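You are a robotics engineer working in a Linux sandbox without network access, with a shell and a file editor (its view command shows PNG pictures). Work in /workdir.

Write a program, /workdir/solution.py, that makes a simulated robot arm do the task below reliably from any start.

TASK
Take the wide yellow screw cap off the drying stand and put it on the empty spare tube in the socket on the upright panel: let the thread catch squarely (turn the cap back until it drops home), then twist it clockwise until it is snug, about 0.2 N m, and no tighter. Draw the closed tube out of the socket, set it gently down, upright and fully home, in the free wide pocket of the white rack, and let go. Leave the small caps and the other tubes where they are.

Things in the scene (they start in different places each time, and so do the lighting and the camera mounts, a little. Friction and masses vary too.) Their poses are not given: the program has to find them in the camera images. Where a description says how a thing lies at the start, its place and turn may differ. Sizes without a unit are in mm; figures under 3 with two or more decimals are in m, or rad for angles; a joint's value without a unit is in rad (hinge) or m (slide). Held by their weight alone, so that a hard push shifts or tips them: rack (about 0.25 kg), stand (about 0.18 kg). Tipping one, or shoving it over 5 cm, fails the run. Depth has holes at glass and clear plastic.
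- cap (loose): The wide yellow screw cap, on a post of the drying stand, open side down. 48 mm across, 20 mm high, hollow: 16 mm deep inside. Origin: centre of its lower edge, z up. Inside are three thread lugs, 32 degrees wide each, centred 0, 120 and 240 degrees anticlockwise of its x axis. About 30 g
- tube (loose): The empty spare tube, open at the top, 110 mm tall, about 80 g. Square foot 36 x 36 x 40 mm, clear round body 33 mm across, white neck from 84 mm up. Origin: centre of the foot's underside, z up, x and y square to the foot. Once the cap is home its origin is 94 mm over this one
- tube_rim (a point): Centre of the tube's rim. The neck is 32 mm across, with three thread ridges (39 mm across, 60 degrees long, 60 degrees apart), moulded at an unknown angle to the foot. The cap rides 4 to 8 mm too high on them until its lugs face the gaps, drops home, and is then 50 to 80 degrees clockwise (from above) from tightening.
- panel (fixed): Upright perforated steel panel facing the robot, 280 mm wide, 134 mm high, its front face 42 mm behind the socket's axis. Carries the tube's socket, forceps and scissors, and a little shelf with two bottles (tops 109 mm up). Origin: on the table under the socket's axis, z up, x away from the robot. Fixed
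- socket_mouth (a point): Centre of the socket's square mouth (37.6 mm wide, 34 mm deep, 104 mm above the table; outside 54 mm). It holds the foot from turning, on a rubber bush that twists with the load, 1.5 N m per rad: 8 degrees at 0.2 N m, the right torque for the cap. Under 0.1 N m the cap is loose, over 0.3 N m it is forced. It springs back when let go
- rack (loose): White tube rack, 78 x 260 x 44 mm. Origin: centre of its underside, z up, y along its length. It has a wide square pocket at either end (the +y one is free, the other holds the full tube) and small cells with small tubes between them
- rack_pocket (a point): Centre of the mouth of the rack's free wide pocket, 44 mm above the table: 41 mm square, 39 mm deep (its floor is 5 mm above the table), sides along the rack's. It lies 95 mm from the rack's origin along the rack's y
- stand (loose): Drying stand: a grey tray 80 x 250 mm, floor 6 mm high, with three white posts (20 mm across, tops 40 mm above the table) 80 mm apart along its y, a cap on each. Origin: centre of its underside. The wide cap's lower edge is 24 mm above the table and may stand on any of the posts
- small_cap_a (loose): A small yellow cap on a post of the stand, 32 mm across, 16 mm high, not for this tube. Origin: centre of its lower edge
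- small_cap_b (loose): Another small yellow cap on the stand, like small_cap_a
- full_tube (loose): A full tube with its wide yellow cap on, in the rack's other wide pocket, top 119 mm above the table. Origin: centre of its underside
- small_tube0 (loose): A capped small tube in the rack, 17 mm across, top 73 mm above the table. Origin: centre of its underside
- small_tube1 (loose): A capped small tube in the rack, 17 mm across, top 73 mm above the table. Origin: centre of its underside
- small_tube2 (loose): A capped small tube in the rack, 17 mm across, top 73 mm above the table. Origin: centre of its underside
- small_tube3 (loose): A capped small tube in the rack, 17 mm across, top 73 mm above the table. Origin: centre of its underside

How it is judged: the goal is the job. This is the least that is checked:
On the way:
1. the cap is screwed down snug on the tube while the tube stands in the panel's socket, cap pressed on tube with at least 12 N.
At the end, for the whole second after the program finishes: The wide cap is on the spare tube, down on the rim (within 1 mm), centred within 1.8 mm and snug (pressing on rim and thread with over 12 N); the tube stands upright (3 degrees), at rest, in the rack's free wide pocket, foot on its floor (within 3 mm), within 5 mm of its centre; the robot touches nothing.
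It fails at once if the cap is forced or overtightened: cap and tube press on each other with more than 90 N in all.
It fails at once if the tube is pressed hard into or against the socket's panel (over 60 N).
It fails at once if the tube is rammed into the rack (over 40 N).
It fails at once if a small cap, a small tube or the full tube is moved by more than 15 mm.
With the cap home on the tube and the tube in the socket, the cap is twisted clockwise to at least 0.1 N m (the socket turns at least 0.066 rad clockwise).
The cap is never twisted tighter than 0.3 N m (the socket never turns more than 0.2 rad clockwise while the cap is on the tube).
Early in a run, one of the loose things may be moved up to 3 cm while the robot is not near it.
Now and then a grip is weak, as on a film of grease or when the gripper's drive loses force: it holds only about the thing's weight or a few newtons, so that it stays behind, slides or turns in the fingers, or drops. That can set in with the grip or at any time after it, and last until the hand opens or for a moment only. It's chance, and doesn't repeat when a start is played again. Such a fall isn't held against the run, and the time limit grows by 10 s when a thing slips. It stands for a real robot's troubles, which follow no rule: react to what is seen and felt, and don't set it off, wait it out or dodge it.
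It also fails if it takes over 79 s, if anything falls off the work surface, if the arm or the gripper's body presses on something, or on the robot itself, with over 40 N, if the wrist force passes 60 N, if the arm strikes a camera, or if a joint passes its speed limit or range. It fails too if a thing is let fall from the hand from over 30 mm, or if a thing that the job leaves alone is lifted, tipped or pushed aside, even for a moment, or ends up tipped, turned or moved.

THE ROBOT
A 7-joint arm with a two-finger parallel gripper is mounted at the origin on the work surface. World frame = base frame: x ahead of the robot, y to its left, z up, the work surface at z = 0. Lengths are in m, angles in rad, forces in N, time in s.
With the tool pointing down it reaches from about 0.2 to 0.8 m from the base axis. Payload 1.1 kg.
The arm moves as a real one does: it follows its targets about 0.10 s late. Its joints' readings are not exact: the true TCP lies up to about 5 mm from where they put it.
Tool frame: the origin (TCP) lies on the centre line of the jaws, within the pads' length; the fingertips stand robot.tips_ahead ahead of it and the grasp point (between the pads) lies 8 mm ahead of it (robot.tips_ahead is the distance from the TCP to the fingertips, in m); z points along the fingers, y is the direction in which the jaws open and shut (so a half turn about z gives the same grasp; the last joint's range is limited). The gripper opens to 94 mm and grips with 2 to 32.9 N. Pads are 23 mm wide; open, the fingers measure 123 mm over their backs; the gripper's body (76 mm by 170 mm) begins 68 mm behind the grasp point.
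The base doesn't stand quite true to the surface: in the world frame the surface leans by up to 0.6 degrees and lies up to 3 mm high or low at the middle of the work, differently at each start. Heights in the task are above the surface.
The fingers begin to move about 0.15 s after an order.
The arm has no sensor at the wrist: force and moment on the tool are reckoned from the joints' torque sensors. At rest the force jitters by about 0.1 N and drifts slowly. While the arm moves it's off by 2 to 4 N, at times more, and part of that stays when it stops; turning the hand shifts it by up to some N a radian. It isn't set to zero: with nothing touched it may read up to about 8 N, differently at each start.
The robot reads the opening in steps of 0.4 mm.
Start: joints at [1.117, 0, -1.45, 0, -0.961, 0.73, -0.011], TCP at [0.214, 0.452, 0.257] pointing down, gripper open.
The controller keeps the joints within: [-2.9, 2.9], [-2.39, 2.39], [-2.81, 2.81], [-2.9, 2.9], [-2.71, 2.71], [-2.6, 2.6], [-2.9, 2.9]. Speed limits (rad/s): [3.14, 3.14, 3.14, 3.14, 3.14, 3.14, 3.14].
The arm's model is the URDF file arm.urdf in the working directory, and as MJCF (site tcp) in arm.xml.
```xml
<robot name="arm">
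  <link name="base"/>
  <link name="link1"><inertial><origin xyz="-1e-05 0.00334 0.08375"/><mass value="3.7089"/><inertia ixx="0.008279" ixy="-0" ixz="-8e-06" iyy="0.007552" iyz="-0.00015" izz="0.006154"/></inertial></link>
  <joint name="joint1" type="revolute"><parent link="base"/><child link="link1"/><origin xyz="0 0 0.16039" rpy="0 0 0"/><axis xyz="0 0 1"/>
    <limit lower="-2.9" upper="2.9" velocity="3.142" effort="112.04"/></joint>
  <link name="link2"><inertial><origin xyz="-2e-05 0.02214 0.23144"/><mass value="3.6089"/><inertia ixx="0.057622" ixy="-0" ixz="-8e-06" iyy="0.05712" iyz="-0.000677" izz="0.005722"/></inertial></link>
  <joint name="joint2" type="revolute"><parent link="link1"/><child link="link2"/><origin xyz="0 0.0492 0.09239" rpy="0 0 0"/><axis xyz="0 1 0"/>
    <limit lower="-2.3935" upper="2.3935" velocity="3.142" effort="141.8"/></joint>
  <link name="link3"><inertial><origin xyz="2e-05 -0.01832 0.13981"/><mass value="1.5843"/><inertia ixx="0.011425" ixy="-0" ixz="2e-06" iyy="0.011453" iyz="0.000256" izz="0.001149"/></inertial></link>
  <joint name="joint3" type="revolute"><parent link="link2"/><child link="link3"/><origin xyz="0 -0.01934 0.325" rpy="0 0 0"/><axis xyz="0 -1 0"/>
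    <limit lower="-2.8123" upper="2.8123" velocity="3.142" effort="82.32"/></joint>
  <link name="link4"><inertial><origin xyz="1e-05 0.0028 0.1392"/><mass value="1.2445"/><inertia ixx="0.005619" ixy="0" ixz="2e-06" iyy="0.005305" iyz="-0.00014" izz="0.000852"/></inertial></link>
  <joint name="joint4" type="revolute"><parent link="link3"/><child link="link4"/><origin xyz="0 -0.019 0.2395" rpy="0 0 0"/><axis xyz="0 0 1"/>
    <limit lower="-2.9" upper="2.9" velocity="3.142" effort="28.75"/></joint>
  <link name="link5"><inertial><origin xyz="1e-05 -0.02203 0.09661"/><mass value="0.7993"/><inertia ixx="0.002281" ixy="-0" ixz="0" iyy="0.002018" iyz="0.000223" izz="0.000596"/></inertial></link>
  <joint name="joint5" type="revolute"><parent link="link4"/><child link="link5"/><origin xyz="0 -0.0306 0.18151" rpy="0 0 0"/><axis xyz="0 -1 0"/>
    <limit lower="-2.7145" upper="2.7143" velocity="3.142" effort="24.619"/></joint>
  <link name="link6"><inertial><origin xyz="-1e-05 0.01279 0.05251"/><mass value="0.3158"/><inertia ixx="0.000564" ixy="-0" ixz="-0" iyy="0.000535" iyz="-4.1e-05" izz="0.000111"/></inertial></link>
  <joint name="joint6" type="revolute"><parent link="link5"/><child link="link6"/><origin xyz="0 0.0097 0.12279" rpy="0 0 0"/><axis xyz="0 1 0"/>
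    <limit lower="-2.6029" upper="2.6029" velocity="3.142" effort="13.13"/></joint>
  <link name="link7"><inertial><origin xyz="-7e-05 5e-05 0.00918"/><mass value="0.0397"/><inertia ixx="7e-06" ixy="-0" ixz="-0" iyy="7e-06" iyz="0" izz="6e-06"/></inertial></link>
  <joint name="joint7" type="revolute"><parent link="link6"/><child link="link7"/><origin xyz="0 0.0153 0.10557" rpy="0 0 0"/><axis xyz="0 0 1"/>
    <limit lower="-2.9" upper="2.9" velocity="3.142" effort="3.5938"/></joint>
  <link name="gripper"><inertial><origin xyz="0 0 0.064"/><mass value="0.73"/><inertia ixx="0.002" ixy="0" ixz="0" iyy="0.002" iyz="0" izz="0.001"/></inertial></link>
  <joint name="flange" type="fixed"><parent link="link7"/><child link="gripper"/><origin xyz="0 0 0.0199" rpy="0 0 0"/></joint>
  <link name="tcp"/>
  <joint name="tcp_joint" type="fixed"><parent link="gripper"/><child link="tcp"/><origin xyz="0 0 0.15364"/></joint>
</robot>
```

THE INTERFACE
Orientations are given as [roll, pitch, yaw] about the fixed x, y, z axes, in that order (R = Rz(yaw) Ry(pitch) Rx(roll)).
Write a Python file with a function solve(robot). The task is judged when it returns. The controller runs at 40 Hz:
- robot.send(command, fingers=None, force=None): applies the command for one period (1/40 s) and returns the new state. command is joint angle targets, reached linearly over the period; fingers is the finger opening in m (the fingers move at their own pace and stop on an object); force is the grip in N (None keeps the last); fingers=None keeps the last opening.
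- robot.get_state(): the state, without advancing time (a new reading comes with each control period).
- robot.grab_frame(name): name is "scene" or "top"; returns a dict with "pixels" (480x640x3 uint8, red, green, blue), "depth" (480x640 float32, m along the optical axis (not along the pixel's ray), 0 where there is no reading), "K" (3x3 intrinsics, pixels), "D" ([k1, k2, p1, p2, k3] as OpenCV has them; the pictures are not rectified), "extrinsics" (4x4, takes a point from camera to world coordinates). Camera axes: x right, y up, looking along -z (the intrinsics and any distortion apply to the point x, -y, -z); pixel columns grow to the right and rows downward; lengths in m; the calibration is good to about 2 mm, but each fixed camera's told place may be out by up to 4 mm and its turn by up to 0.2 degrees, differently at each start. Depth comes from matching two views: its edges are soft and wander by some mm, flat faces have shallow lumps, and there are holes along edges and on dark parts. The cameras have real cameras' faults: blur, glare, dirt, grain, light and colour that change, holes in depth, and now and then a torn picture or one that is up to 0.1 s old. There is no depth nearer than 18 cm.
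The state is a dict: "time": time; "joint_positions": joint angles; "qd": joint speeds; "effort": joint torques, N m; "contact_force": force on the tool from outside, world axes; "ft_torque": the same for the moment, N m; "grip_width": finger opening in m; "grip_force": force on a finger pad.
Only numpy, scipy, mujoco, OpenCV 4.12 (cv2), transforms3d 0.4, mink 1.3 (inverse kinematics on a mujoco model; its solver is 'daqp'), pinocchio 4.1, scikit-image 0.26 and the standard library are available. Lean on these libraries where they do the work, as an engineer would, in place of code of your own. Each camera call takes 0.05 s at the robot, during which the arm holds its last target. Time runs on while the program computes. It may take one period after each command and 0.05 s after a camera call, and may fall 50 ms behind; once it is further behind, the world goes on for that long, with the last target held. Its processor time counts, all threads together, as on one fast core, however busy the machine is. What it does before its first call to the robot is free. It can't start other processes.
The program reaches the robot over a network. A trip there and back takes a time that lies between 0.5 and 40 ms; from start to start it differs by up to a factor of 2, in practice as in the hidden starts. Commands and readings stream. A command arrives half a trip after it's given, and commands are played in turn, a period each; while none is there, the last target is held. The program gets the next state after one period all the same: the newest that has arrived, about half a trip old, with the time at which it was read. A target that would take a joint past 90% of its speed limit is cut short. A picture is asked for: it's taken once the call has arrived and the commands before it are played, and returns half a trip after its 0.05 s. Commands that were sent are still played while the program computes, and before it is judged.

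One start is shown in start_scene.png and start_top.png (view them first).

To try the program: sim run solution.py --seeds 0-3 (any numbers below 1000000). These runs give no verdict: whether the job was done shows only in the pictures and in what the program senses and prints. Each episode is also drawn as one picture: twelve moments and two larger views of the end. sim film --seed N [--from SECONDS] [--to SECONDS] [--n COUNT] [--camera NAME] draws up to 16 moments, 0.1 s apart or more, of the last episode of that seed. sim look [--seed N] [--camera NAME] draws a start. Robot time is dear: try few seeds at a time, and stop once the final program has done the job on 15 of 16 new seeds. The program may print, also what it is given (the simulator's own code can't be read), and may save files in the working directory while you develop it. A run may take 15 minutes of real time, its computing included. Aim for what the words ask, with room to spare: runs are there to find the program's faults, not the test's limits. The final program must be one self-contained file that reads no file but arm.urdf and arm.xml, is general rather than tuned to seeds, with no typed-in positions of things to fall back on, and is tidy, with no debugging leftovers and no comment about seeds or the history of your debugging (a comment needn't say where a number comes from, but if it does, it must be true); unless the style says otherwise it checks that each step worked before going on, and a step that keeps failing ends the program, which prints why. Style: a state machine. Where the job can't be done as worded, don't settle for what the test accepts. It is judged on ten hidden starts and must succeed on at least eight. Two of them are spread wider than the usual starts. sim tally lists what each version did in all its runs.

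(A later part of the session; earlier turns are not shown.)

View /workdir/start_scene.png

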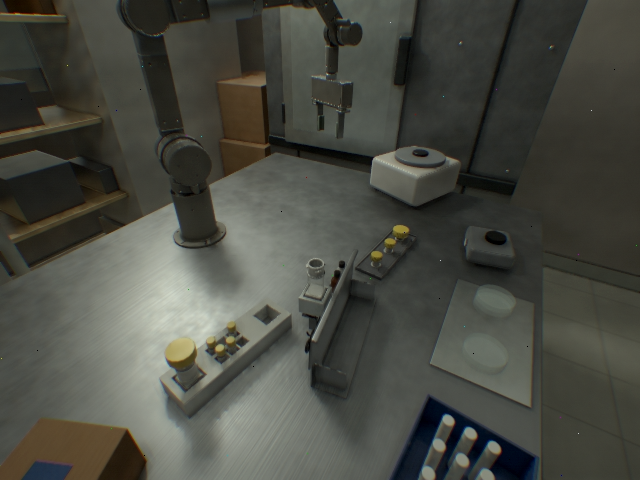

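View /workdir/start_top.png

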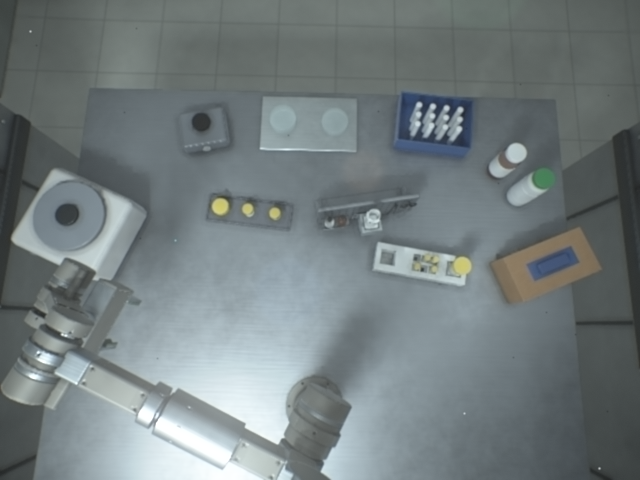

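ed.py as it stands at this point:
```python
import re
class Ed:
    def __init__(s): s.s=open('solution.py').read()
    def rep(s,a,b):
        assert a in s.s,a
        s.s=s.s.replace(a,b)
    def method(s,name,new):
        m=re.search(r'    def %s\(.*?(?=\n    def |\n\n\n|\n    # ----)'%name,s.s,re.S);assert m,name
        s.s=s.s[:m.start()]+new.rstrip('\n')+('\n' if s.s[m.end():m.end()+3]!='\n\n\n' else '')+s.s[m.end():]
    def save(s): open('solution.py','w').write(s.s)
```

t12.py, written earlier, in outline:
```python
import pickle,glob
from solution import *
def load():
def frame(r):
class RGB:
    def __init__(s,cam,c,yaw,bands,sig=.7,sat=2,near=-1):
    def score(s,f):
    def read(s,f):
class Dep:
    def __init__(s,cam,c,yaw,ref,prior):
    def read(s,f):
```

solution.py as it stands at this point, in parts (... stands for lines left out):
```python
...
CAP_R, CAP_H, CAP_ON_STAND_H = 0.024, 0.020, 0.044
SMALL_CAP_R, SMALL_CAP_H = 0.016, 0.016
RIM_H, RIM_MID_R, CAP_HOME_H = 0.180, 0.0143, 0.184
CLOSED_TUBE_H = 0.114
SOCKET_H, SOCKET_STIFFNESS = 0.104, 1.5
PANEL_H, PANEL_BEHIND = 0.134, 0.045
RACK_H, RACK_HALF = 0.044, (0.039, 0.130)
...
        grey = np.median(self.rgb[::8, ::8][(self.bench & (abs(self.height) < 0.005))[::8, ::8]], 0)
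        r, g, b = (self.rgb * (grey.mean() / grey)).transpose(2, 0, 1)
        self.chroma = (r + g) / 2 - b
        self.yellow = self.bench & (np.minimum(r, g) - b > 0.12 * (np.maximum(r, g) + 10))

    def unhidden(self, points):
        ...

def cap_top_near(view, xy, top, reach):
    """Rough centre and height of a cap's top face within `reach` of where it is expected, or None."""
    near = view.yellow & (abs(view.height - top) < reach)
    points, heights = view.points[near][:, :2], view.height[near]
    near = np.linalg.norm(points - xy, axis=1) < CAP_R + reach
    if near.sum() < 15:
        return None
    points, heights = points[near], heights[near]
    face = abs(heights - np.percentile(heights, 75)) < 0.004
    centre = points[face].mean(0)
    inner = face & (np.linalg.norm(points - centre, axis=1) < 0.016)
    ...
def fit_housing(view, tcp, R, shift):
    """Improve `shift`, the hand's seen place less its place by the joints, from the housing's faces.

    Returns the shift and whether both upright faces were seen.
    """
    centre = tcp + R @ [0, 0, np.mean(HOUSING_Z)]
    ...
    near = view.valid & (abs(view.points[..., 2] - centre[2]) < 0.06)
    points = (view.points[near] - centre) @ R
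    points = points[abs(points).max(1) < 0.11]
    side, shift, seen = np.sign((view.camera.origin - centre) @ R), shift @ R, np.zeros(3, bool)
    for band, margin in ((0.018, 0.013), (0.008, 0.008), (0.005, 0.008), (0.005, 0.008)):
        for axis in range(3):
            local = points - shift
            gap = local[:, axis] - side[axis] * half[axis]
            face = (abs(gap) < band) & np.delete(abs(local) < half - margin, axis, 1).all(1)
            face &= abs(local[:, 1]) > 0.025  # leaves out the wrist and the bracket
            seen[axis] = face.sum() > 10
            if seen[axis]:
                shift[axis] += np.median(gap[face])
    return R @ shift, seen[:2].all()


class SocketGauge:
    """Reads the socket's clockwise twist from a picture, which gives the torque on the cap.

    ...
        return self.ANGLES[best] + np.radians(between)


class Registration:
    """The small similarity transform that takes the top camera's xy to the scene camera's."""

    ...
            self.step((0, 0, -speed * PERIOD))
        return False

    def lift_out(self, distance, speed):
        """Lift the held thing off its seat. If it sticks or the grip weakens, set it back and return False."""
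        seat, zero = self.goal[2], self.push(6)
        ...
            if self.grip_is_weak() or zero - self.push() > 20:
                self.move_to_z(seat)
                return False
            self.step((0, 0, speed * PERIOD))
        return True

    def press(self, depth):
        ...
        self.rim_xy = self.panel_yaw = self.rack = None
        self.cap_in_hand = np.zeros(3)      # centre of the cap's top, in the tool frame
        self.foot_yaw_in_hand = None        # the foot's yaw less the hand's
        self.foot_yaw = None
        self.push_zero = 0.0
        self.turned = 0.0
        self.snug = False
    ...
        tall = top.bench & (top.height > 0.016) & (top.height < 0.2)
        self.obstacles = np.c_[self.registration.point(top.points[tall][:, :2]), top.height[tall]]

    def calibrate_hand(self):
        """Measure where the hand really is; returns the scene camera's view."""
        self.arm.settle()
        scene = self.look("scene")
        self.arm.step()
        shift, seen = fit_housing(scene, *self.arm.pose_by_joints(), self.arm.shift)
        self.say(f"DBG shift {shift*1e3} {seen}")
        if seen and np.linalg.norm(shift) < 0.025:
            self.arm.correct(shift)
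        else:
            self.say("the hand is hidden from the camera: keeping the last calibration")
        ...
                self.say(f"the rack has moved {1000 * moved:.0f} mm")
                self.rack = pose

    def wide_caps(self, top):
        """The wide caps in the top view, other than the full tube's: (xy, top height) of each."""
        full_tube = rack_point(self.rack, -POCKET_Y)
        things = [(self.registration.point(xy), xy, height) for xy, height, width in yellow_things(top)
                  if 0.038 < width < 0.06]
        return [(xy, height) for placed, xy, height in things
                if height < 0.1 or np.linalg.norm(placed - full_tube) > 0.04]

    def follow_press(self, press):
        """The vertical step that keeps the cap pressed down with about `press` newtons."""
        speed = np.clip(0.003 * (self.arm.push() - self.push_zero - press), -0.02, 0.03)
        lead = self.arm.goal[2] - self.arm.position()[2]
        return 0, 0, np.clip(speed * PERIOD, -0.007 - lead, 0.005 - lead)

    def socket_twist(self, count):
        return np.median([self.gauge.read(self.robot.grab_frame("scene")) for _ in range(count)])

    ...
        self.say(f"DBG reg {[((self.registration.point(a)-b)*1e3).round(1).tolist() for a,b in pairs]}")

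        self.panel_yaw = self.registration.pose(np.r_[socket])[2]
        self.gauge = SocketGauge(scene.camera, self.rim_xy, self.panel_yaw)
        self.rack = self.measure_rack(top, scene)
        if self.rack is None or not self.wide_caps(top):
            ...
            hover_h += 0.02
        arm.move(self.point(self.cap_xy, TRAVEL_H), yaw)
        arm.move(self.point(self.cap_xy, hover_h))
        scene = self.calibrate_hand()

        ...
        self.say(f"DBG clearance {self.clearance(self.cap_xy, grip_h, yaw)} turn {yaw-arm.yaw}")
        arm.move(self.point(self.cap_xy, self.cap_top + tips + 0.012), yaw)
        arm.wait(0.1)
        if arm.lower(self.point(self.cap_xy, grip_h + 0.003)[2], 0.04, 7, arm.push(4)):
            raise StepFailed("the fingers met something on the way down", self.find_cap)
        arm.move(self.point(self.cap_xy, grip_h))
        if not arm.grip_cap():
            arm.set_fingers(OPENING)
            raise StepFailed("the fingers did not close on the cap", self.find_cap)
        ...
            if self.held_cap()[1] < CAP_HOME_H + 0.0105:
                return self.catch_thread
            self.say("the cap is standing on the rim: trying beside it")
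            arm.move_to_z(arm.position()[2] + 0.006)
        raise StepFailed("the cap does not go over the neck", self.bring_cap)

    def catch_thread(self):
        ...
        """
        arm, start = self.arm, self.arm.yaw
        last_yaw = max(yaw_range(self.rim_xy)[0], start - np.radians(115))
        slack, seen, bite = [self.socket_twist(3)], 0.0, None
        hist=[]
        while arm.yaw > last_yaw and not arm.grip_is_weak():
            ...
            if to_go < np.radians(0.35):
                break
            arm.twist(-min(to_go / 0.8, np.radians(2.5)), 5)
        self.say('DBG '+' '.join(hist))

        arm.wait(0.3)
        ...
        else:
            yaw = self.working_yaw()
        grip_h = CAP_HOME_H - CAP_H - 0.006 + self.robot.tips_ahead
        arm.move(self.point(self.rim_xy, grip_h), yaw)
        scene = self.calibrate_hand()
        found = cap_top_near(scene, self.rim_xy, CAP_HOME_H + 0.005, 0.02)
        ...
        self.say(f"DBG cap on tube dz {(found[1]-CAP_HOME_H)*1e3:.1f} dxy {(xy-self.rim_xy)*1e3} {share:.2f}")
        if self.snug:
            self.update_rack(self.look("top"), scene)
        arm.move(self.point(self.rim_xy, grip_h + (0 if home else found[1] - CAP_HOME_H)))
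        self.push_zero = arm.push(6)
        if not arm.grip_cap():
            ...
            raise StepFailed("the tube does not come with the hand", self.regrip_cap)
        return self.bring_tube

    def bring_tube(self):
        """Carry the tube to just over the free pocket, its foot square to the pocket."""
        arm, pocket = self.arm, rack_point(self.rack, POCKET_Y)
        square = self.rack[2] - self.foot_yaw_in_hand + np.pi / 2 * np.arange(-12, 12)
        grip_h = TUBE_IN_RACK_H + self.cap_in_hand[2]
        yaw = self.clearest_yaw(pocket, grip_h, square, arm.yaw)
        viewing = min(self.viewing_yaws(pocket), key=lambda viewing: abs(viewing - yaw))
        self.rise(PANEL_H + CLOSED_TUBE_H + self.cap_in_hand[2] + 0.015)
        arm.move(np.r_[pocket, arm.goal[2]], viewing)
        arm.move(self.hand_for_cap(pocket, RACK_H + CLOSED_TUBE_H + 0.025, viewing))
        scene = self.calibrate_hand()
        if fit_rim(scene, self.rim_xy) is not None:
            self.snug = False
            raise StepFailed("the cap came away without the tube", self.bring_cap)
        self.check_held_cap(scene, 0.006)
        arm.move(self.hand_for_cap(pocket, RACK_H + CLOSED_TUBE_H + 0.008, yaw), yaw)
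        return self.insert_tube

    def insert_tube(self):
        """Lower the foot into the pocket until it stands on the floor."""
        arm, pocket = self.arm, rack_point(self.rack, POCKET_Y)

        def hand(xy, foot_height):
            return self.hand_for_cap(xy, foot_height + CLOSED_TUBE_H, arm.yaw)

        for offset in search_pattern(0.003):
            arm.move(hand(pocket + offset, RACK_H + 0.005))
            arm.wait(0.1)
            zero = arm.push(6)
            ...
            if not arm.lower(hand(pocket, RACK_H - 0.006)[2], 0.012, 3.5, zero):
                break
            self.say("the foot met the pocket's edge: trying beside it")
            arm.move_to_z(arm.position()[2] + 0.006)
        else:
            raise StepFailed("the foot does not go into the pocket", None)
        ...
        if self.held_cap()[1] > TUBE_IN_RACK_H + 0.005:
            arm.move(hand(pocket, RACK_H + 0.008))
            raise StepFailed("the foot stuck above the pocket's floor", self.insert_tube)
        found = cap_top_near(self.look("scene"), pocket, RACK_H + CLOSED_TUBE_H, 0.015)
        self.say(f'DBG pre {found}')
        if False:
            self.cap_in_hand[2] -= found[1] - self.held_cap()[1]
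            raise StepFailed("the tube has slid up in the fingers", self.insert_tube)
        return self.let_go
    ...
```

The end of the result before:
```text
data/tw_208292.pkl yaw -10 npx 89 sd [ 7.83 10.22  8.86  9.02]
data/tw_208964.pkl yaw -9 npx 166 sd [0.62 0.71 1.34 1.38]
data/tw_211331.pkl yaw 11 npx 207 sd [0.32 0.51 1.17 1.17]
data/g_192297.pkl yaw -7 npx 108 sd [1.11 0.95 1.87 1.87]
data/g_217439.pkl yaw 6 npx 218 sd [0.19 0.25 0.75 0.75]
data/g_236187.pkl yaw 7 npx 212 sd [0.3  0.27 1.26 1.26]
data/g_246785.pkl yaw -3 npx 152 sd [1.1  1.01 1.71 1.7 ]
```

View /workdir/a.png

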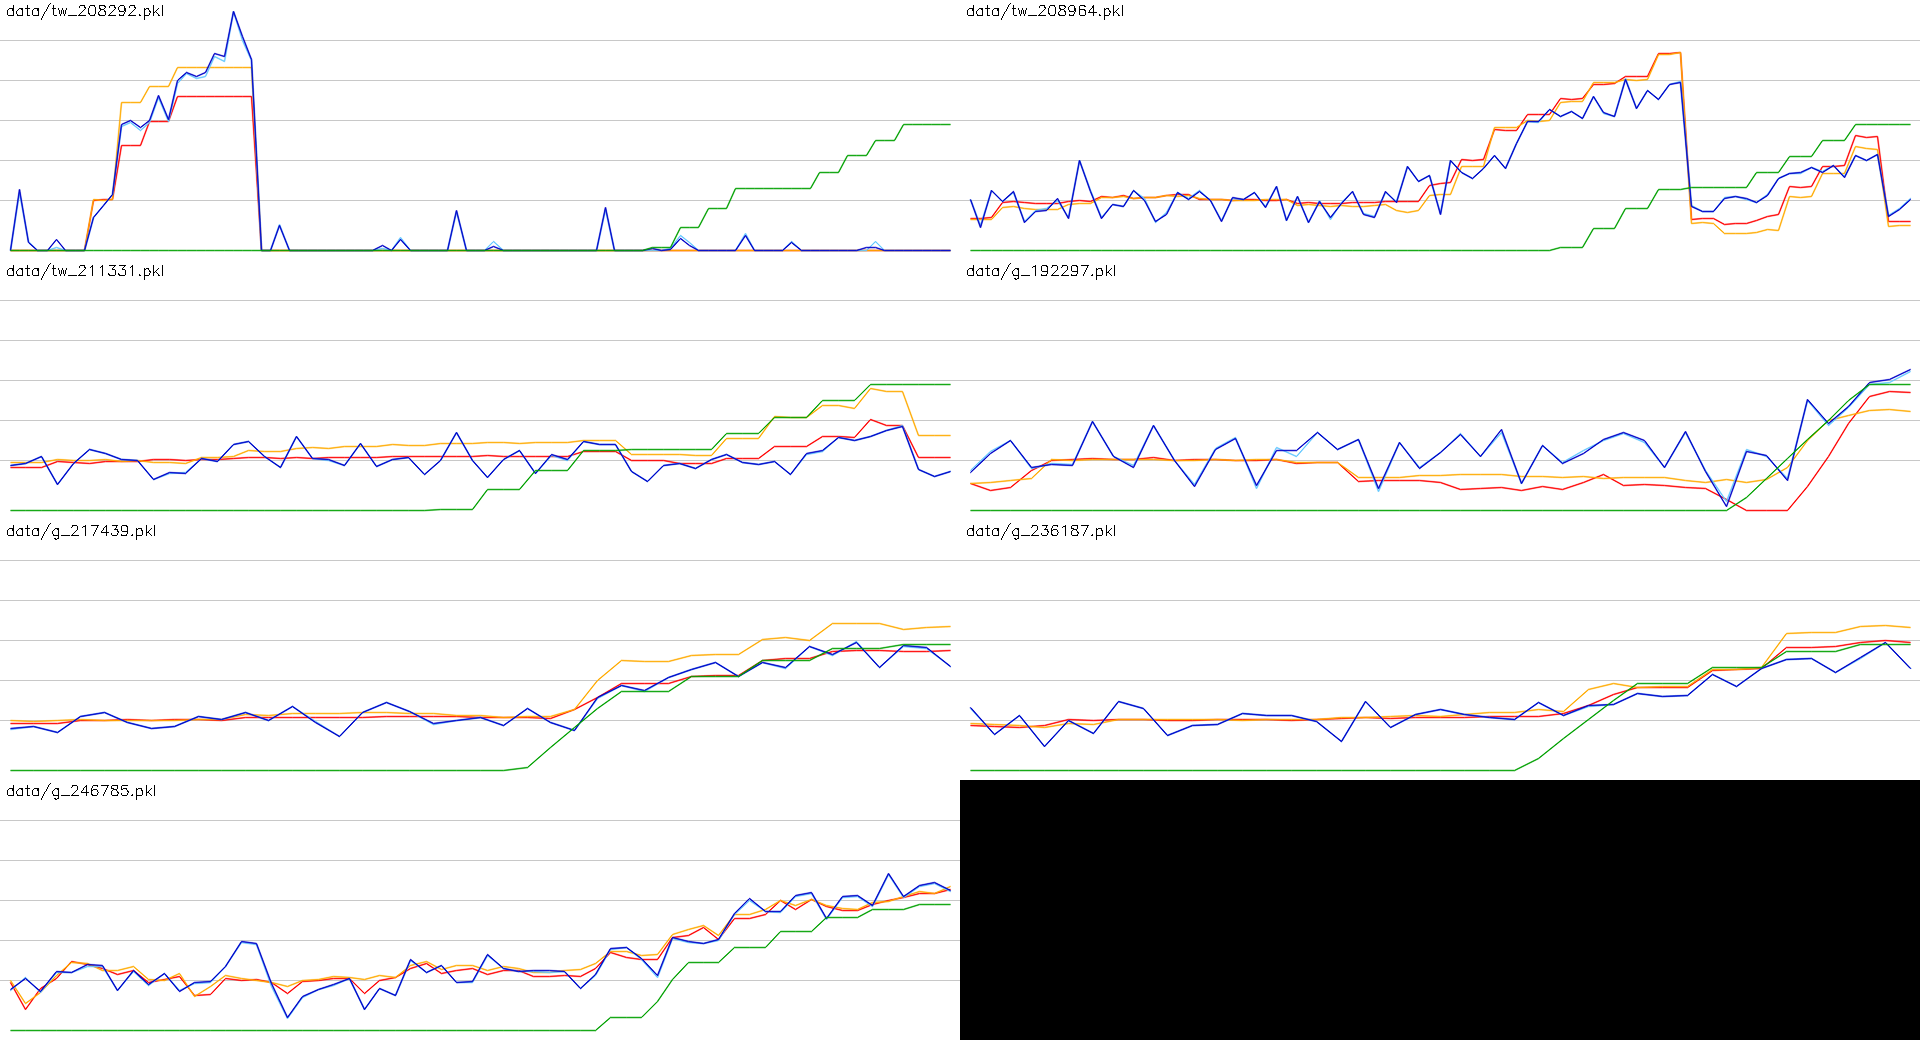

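```bash
cd /workdir; cat > t13.py <<'E'
import pickle,glob
from solution import *
np.set_printoptions(precision=1,suppress=True,linewidth=250)
ims=[]
for k in ('246785','192297','236187','217439'):
  _,rim,pyaw,_=pickle.load(open(f'data/g_{k}.pkl','rb'));gy=None
  for f in sorted(glob.glob(f'data/shot_{k}*')):
    s=pickle.load(open(f,'rb'))
    if s['name']!='scene':
        if s['tag']=='survey': ct=Camera(s['frames'][0]);T=View(ct,s['frames']);rk=find_rack(T)
        continue
    if s['tag']=='survey':
        cam=Camera(s['frames'][0]);v=View(cam,s['frames']);rack=fit_rack(v,fit_rack(v,rk,.01)[0])[0]
    if s['tag']=='regrip_cap': gy=bearing(s['pose'][1][:,0])
    if s['tag'] in('bring_tube',):
        v=View(cam,s['frames']);p,R=s['pose'];sh,_=fit_housing(v,p,R,np.zeros(3));P=p+sh+R@s['cih'];h=P[2]-cam.at_height(P[:2],0)[2]
        fy=pyaw-gy+bearing(R[:,0]);Q=v.points[v.valid&(v.height>h-.111)&(v.height<h-.078)][:,:2];Q=(Q-P[:2])@rot2(fy);Q=Q[abs(Q).max(1)<.03]
        to=(cam.origin[:2]-P[:2])@rot2(fy);sd=np.sign(to);o=[]
        for a in (0,1):
            m=(abs(Q[:,a]*sd[a]-.018)<.007)&(abs(Q[:,1-a])<.012);o.append((np.median(Q[m,a]-sd[a]*.018)*1e3,m.sum()))
        print(k,'to',to,'foot',np.array(o).ravel(),'world',rot2(fy)@[o[0][0],o[1][0]],'shift',sh*1e3)
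        c0=cam.project(P-[0,0,.09]);Z=22/ (cam.K[0,0]*.001/np.linalg.norm(cam.origin-P))/7;n=int(700/Z)|1
        im=cv2.resize(cv2.getRectSubPix(v.rgb[...,::-1].astype(np.uint8),(n,n),tuple(c0)),(700,700),interpolation=cv2.INTER_CUBIC)
        o=circle_outline(.024,0)[:,:2];b=box_outline(.018,.018,0,.002)[:,:2]@rot2(fy).T
        Q=[cam.at_height(P[:2]+o,h),cam.at_height(P[:2]+b,h-.074),cam.at_height(P[:2]+b,h-.114),cam.at_height(rack[:2]+RACK_OUTLINE[:,:2]@rot2(rack[2]).T,.044)]
        for q in cam.project(np.vstack(Q)): cv2.circle(im,tuple(((q-c0+n/2)*700/n).astype(int).tolist()),1,(0,0,255),-1)
        ims.append(im[:,125:-125])
cv2.imwrite('a.png',np.hstack(ims))
E
python t13.py; python plot.py data/log_217439.pkl 24 40
```

View /workdir/a.png

View /workdir/p.png

```text
246785 to [ 0.2 -0.4] foot [ -1.4  46.    2.5 125. ] world [-1.8  2.3] shift [-0.4 -3.   2.1]
192297 to [ 0.4 -0.8] foot [-2.5 20.  -0.6 66. ] world [-2.6 -0.2] shift [ 0.9 -4.6  1.2]
236187 to [ 0.1 -0.4] foot [ -0.5  35.    1.3 157. ] world [-1.1  0.9] shift [-0.2 -2.2 -2.1]
217439 to [ 0.1 -0.4] foot [ -6.1  22.   -0.6 154. ] world [-5.1 -3.4] shift [-5.1  0.2  0.4]
```

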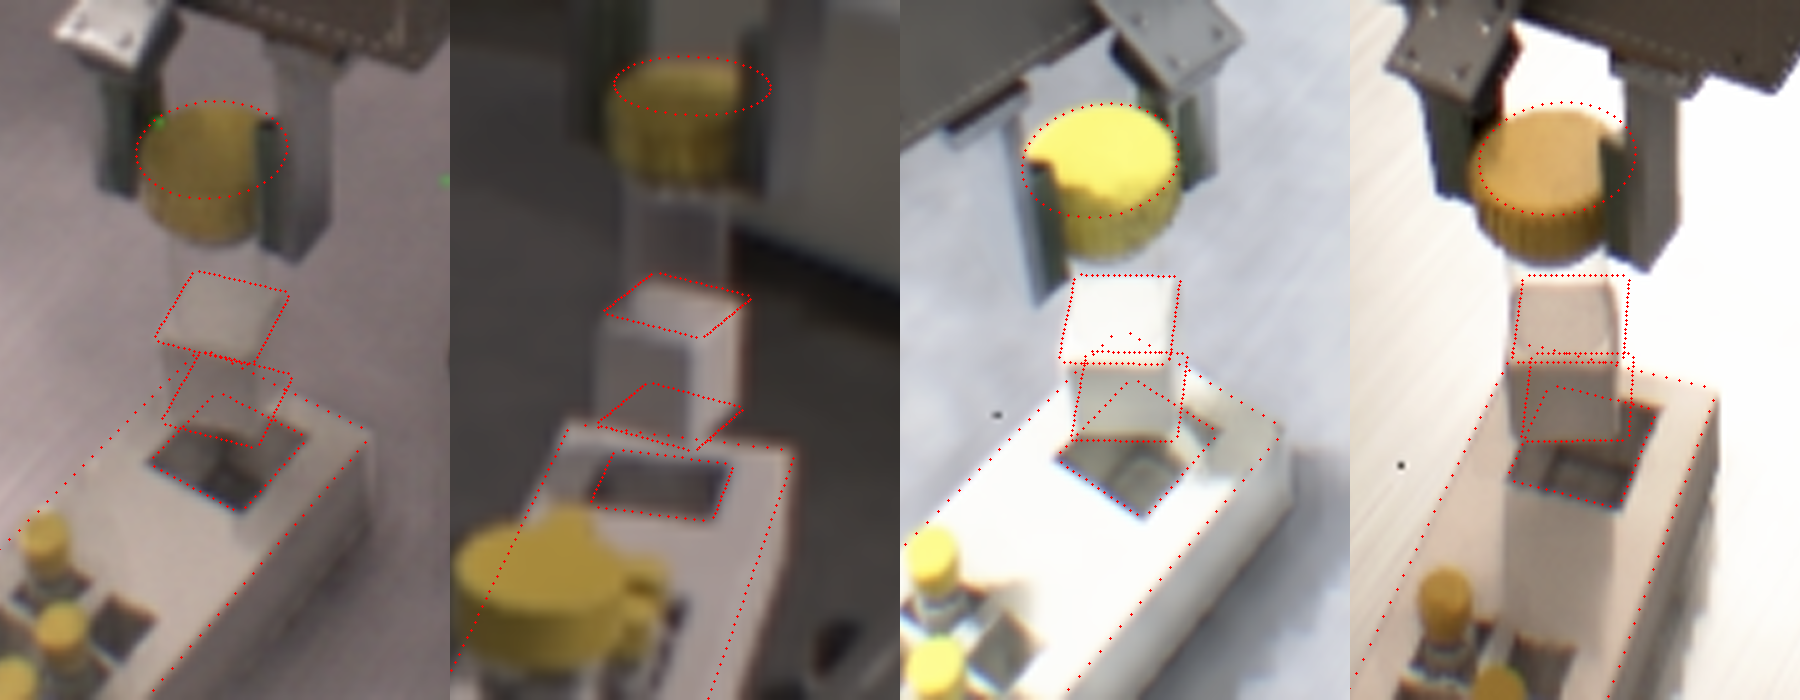

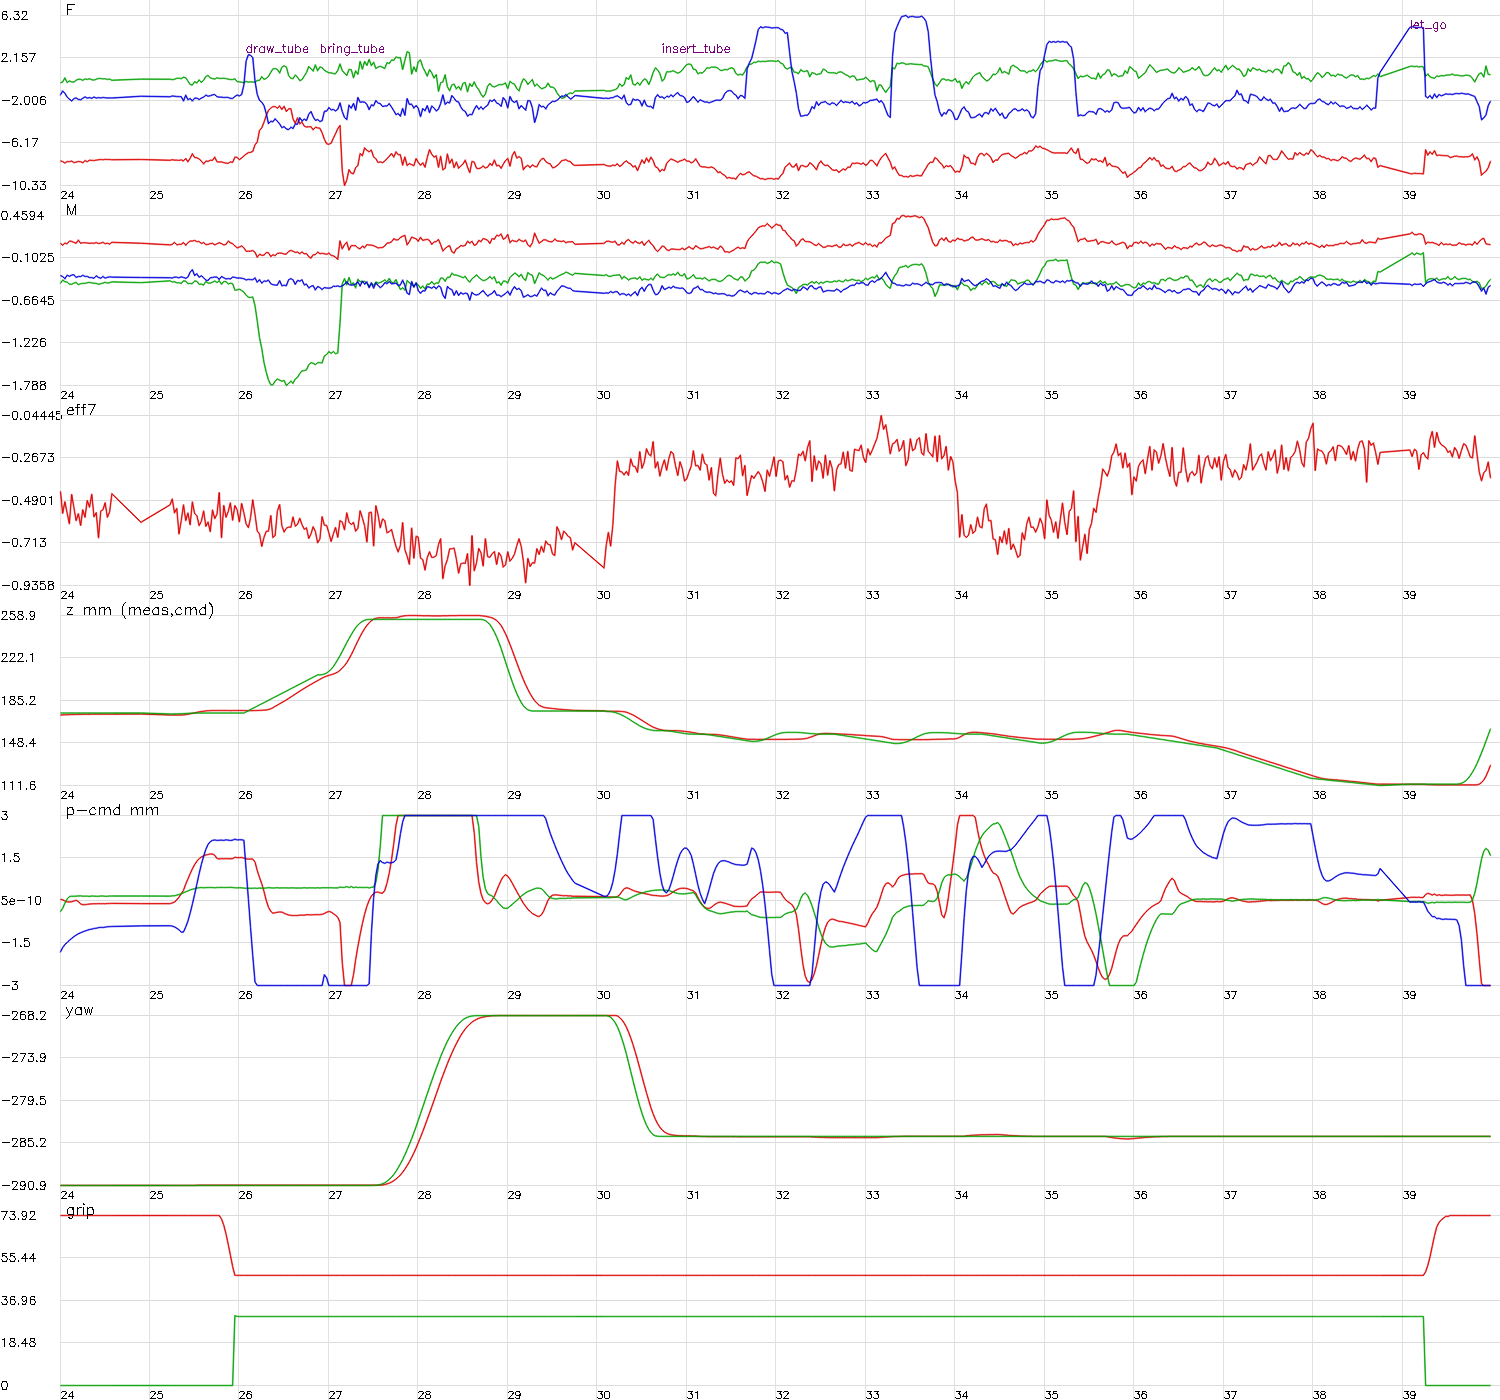

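```bash
cd /workdir; python - <<'E'
from ed import *
import re
e=Ed();rep,method=e.rep,e.method
a=e.s.index('class SocketGauge:');b=e.s.index('class Registration:')
e.s=e.s[:a]+'''def fit_foot(view, xy, height, yaw):
    """Centre of the hanging tube's foot, whose underside is at a known height, or None.

    Across the line of sight the colour edges tell best; along it they are weighed with the depth.
    """
    sight = (view.camera.origin[:2] - xy) @ rot2(yaw)
    sight /= np.linalg.norm(sight)
    across = np.array([-sight[1], sight[0]])
    lower = box_outline(FOOT_HALF, FOOT_HALF, height, 0.003)
    corners = sorted(FOOT_HALF * np.array([(1, 1), (1, -1), (-1, 1), (-1, -1)]), key=sight.dot)[1:]
    outline = np.vstack([box_outline(FOOT_HALF, FOOT_HALF, height + FOOT_H, 0.003), lower[lower[:, 3:] @ sight > 0],
                         [(*corner, height + up, *across) for corner in corners
                          for up in np.arange(0.003, FOOT_H, 0.002)]])
    pose, share = fit_outline(view, view.rgb, outline, np.r_[xy, yaw], 0.005)
    sides = (view.points[abs(view.height - height - FOOT_H / 2) < FOOT_H / 2 - 0.004][:, :2] - xy) @ rot2(yaw)
    sides = sides[abs(sides).max(1) < FOOT_HALF + 0.009]
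    if share < 0.6 or len(sides) < 30:
        return None
    by_colour = (pose[:2] - xy) @ rot2(yaw)
    offset = across * (by_colour @ across)

    def gaps(along):
        return ((sides - offset - along * sight) * np.sign(sight)).max(1) - FOOT_HALF

    by_depth = optimize.least_squares(gaps, [0.0], loss="cauchy", f_scale=0.0015, x_scale=0.001).x[0]
    print('DBG foot across %.1f along rgb %.1f depth %.1f'%(by_colour@across*1e3,by_colour@sight*1e3,by_depth*1e3),share,len(sides))
    return xy + rot2(yaw) @ (offset + sight * np.median([0, by_colour @ sight, by_depth]))


class SocketGauge:
    """Reads the socket's clockwise twist, which gives the torque on the cap, from the scene camera.

    Each frame gives three readings: from all the edges of the socket's top and the tube's foot, from
    the foot's near edges alone, and from the depth of the socket's side. Shadows can mislead the first
    two and the third is noisy, so they vote. Only changes of a reading mean anything.
    """

    ANGLES = np.radians(np.arange(-10.0, 21.0))
    GAINS = np.array([1.0, 1.2, 0.9])  # the foot has play in the socket; depth rounds the socket off

    def __init__(self, view, centre, panel_yaw):
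        self.camera, self.centre, self.R = view.camera, centre, rot2(panel_yaw)
        self.near = np.array([rot2(side * np.pi / 2)[:, 0] for side in range(4)]) @ self.local(self.camera.origin) > 0
        self.bands = [self.band(SOCKET_H, 23, 31, 23), self.band(SOCKET_H + 0.003, 12, 23, 15)]
        x, y = self.local(view.points).transpose(2, 0, 1)
        y = y * np.sign(self.local(self.camera.origin)[1])
        socket = (abs(view.height - SOCKET_H + 0.018) < 0.027) & (np.hypot(x, y) < 0.045)
        self.side = (ndimage.binary_erosion(socket) & (abs(view.height - SOCKET_H + 0.02) < 0.0155)
                     & (abs(y - SOCKET_HALF) < 0.005) & (abs(x) < SOCKET_HALF - 0.002))

    def local(self, points):
        return (points[..., :2] - self.centre) @ self.R

    def band(self, height, inner_mm, outer_mm, along_mm):
        """Pixel grids along the four sides of a square, for each trial angle, and which are in view."""
        grid = np.dstack(np.mgrid[inner_mm:outer_mm + 1, -along_mm:along_mm + 1]) / 1000
        xy = np.array([[grid @ rot2(side * np.pi / 2 - angle).T for side in range(4)] for angle in self.ANGLES])
        points = self.camera.at_height(self.centre + xy @ self.R.T, height)
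        sight = (self.camera.origin - points)[..., :2] / (self.camera.origin - points)[..., 2:] @ self.R
        over_panel = (xy + (PANEL_H + 0.003 - height) * sight)[..., 0] < PANEL_BEHIND - 0.007
        under_fingers = np.linalg.norm(xy + (CAP_HOME_H - 0.028 - height) * sight, axis=-1) > 0.044
        visible = (over_panel & under_fingers)[abs(self.ANGLES - 0.07) < 0.11].all(0)
        return self.camera.project(points), visible[:, 1:] & visible[:, :-1]

    def straightest(self, scores):
        best = np.clip(scores.argmax(), 1, len(scores) - 2)
        before, at, after = scores[best - 1:best + 2]
        return self.ANGLES[best] + np.radians(np.clip(0.5 * (before - after) / min(before - 2 * at + after, -1e-9), -1, 1))

    def by_edges(self, pixels):
        """The angles at which the edges run straightest along the bands."""
        grey = np.median(pixels, 2).astype(np.float32)  # drops hot pixels, which are of one colour
        image = cv2.GaussianBlur(np.log(grey + 10), (0, 0), 0.7)
        edges = [np.diff(sample(image, uv.reshape(len(uv), -1, 2)).reshape(uv.shape[:-1]), axis=2) * visible
                 for uv, visible in self.bands]
        scale = 2 * max(band.std() for band in edges) + 1e-6
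        socket, foot = ((np.tanh(band / scale).sum(-1) ** 2).sum(-1) for band in edges)
        return self.straightest((socket + foot).sum(1)), self.straightest(foot[:, self.near].sum(1))

    def by_depth(self, depth):
        side = self.side & (depth > 0)
        x, y = self.local(self.camera.rays[side] * depth[side][:, None] + self.camera.origin).T
        keep = abs(abs(y) - SOCKET_HALF) < 0.009
        for _ in range(2):
            if keep.sum() < 15:
                return 0.0
            line = np.polyfit(x[keep], y[keep], 1)
            keep = abs(np.polyval(line, x) - y) < 0.0035
        return -np.arctan(line[0])

    def read(self, frame):
        return np.r_[self.by_edges(frame["pixels"]), self.by_depth(frame["depth"])] / self.GAINS

    @staticmethod
    def twist(reading, unloaded):
        """The twist that a reading shows against earlier readings without load."""
        change = reading - np.median(unloaded, 0)
        return max(np.median(change), change[2] - np.radians(1.5))


'''+e.s[b:]
rep("CLOSED_TUBE_H = 0.114\n","CLOSED_TUBE_H, FOOT_HALF, FOOT_H = 0.114, 0.018, 0.040\n")
rep("SOCKET_H, SOCKET_STIFFNESS = 0.104, 1.5","SOCKET_H, SOCKET_HALF, SOCKET_STIFFNESS = 0.104, 0.027, 1.5")
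rep("SocketGauge(scene.camera,","SocketGauge(scene,")
method('socket_twist','''    def read_socket(self, count):
        return [self.gauge.read(self.robot.grab_frame("scene")) for _ in range(count)]
''')
a=e.s.index("        slack, seen, bite = [");b=e.s.index("        self.say('DBG '+' '.join(hist))")
e.s=e.s[:a]+'''        unloaded, seen, bite = deque(self.read_socket(5), maxlen=12), 0.0, None
        hist=[]
        while arm.yaw > last_yaw and not arm.grip_is_weak():
            if self.held_cap()[1] < CAP_HOME_H - 0.004:
                raise StepFailed("the cap has slid up in the fingers", self.regrip_cap)
            arm.press(0.0013)
            if seen < np.radians(1.5):
                arm.twist(-np.radians(2.7), 4)
                reading = self.read_socket(1)[0]
            else:
                arm.wait(0.12)
                reading = np.median(self.read_socket(4), 0)
            at_rest, seen = seen >= np.radians(1.5), self.gauge.twist(reading, unloaded)
            hist.append('%.1f'%np.degrees(seen) if not at_rest else '[%.1f: %s]'%(np.degrees(start-arm.yaw),np.degrees(reading-np.median(unloaded,0))))
            if not at_rest or seen < np.radians(2.5):
                unloaded.append(reading)
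                bite = None
            else:
                bite = bite or (arm.yaw, seen)
            if at_rest:
                reckoned = bite[1] + SOCKET_SHARE * (bite[0] - arm.yaw) if bite else seen
                to_go = SNUG_TWIST - max((seen + reckoned) / 2, max(seen, reckoned) - np.radians(1))
                if to_go < np.radians(0.35):
                    break
                arm.twist(-min(to_go / 0.8, np.radians(2.5)), 5)
'''+e.s[b:]
rep("np.minimum(r, g) - b > 0.12 * (np.maximum(r, g) + 10))","np.minimum(r, g) - b > 0.15 * (np.maximum(r, g) + 10))")
rep('''    near = view.yellow & (abs(view.height - top) < reach)
    points, heights = view.points[near][:, :2], view.height[near]
    near = np.linalg.norm(points - xy, axis=1) < CAP_R + reach
    if near.sum() < 15:
        return None
    points, heights = points[near], heights[near]
''','''    level = view.yellow & (abs(view.height - top) < reach)
    points, heights, chroma = view.points[level][:, :2], view.height[level], view.chroma[level]
    near = np.linalg.norm(points - xy, axis=1) < CAP_R + min(reach, 0.02)
    if near.sum() < 30:
        return None
    near &= chroma > 0.4 * np.percentile(chroma[near], 90)  # leaves out the olive pads
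    points, heights = points[near], heights[near]
''')
method('wide_caps','''    def wide_caps(self, top):
        """The wide caps in the top view, leaving out the rack's own tubes: (xy, top height) of each."""
        def in_rack(xy, height):
            x, y = (self.registration.point(xy) - self.rack[:2]) @ rot2(self.rack[2])
            return height > RACK_H + 0.008 and abs(x) < RACK_HALF[0] and -RACK_HALF[1] < y < POCKET_Y - 0.035

        return [(xy, height) for xy, height, width in yellow_things(top)
                if 0.038 < width < 0.06 and not in_rack(xy, height)]
''')
# hand calibration accepts whichever faces are in view
rep("    Returns the shift and whether both upright faces were seen.","    Along the normal of a face that is out of sight the shift stays as it was.")
rep("side, shift, seen = np.sign((view.camera.origin - centre) @ R), shift @ R, np.zeros(3, bool)","sight, shift = (view.camera.origin - centre) @ R, shift @ R\n    side, facing = np.sign(sight), abs(sight) > np.linalg.norm(sight) * np.array([0.25, 0.25, 0.15])")
rep("        for axis in range(3):\n            local","        for axis in np.flatnonzero(facing):\n            local")
rep("""            seen[axis] = face.sum() > 10
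            if seen[axis]:
""","""            if face.sum() > 10:
""")
rep("return R @ shift, seen[:2].all()","return R @ shift")
method('calibrate_hand','''    def calibrate_hand(self):
        """Measure where the hand really is; returns the scene camera's view."""
        self.arm.settle()
        scene = self.look("scene", 5)
        self.arm.step()
        self.arm.correct(fit_housing(scene, *self.arm.pose_by_joints(), self.arm.shift))
        self.say(f"DBG shift {self.arm.shift*1e3}")
        return scene
''')
rep('''    def lift_out(''','''    def ease_down(self, position):
        """Reach a position with a slow last stretch straight down, which leaves no error from stiction."""
        self.move(position + [0, 0, 0.005])
        for _ in range(14):
            self.step((0, 0, -0.005 / 14))
        self.wait(0.1)

    def lift_out(''')
rep("""            self.step((0, 0, speed * PERIOD))
        return True""","""            moving = self.position()[2] > seat + 0.002  # the joints break loose one by one
            self.step((0, 0, (speed if moving else 0.012) * PERIOD))
        return True""")
rep("arm.move(self.point(self.rim_xy, grip_h), yaw)","arm.move(self.point(self.rim_xy, grip_h + 0.018), yaw)")
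rep("arm.move(self.point(self.rim_xy, grip_h + (0 if home","arm.ease_down(self.point(self.rim_xy, grip_h + (0 if home")
rep("""        arm.move(self.point(self.cap_xy, grip_h))
""","""        arm.lower(self.point(self.cap_xy, grip_h)[2], 0.015, 7, arm.push(4))
""")
rep("grip_h + 0.003)[2], 0.04","grip_h + 0.008)[2], 0.04")
method('bring_tube','''    def bring_tube(self):
        """Carry the tube over the free pocket, square to it, and see where its foot hangs."""
        arm, pocket = self.arm, rack_point(self.rack, POCKET_Y)
        square = self.rack[2] - self.foot_yaw_in_hand + np.pi / 2 * np.arange(-12, 12)
        yaw = self.clearest_yaw(pocket, TUBE_IN_RACK_H + self.cap_in_hand[2], square, arm.yaw)
        self.rise(PANEL_H + CLOSED_TUBE_H + self.cap_in_hand[2] + 0.015)
        arm.move(np.r_[pocket, arm.goal[2]], yaw)
        arm.move(self.hand_for_cap(pocket, RACK_H + CLOSED_TUBE_H + 0.03, yaw))
        scene = self.calibrate_hand()
        if fit_rim(scene, self.rim_xy) is not None:
            self.snug = False
            raise StepFailed("the cap came away without the tube", self.bring_cap)
        self.check_held_cap(scene, 0.006)
        xy, top = self.held_cap()
        foot = fit_foot(scene, xy, top - CLOSED_TUBE_H, self.rack[2])
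        self.foot_offset = np.zeros(2) if foot is None else foot - xy
        self.say(f"DBG offset {self.foot_offset*1e3}")
        return self.insert_tube
''')
rep("return self.hand_for_cap(xy, foot_height + CLOSED_TUBE_H, arm.yaw)","return self.hand_for_cap(xy - self.foot_offset, foot_height + CLOSED_TUBE_H, arm.yaw)")
rep("arm.move(hand(pocket + offset, RACK_H + 0.005))","arm.move(hand(pocket + offset, RACK_H + 0.008))")
rep("""            arm.move_to_z(arm.position()[2] + 0.006)
        else:""","""            arm.move_to_z(arm.position()[2] + 0.008)
        else:""")
a=e.s.index('        found = cap_top_near(self.look("scene"), pocket, RACK_H');b=e.s.index("            self.cap_in_hand[2] -=")
e.s=e.s[:a]+'''        found = cap_top_near(self.look("scene"), pocket, TUBE_IN_RACK_H + 0.015, 0.035)
        self.say(f'DBG pre {found and (found[1]-TUBE_IN_RACK_H)*1e3}')
        if found is not None and found[1] > TUBE_IN_RACK_H + 0.015:
'''+e.s[b:]
rep("        self.foot_yaw = None\n","        self.foot_offset = np.zeros(2)\n")
e.save()
E
cat > t14.py <<'E'
from t12 import *
rows=[]
for f,cam,rim,yaw,rec in load():
    F=[frame(r) for r in rec];g=SocketGauge(View(cam,F[:5]) if 0 else None,rim,yaw) if 0 else None
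    class V: pass
    v=V();v.camera=cam;d=np.median([x['depth'] for x in F[:5]],0);v.points=cam.rays*d[...,None]+cam.origin;v.height=v.points[...,2]-cam.at_height(rim,0)[2]
    g=SocketGauge(v,rim,yaw);import time;t=time.process_time();R=np.array([g.read(x) for x in F]);t=(time.process_time()-t)/len(F)
    n=9 if '2082' in f else len(R)//3;tw=np.degrees([g.twist(r,R[:n]) for r in R]);R=np.degrees(R-np.median(R[:n],0));print(f,g.side.sum(),R[:n].std(0).round(2),t)
    im=np.full((260,960,3),255,np.uint8);X=np.linspace(10,950,len(R));Y=lambda y:200-np.clip(y,-5,19)*10
    for y in (0,4,8,12,16): cv2.line(im,(0,int(Y(y))),(960,int(Y(y))),(200,200,200))
    for y,c in zip((*R.T,tw),((0,0,255),(0,170,255),(255,200,100),(0,0,0))): cv2.polylines(im,[np.c_[X,Y(y)].astype(np.int32)],False,c,1,cv2.LINE_AA)
    cv2.putText(im,f,(5,15),0,.5,(0,0,0));rows.append(im)
rows+=[rows[0]*0]*(len(rows)%2);cv2.imwrite('a.png',np.vstack([np.hstack(rows[i:i+2]) for i in range(0,len(rows),2)]))
E
python t14.py
```

View /workdir/a.png

```text
data/tw_208292.pkl 91 [0.29 0.53 3.  ] 0.02006814156862745
data/tw_208964.pkl 162 [0.62 0.57 1.41] 0.021182272609195404
data/tw_211331.pkl 210 [0.32 0.42 1.33] 0.020576736250000005
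data/g_192297.pkl 110 [1.11 0.77 1.99] 0.020758892255319124
data/g_217439.pkl 225 [0.19 0.21 0.84] 0.021383010268292688
data/g_236187.pkl 214 [0.3  0.23 1.44] 0.020983049076923076
data/g_246785.pkl 153 [1.1  0.87 1.92] 0.01628995512903228
```

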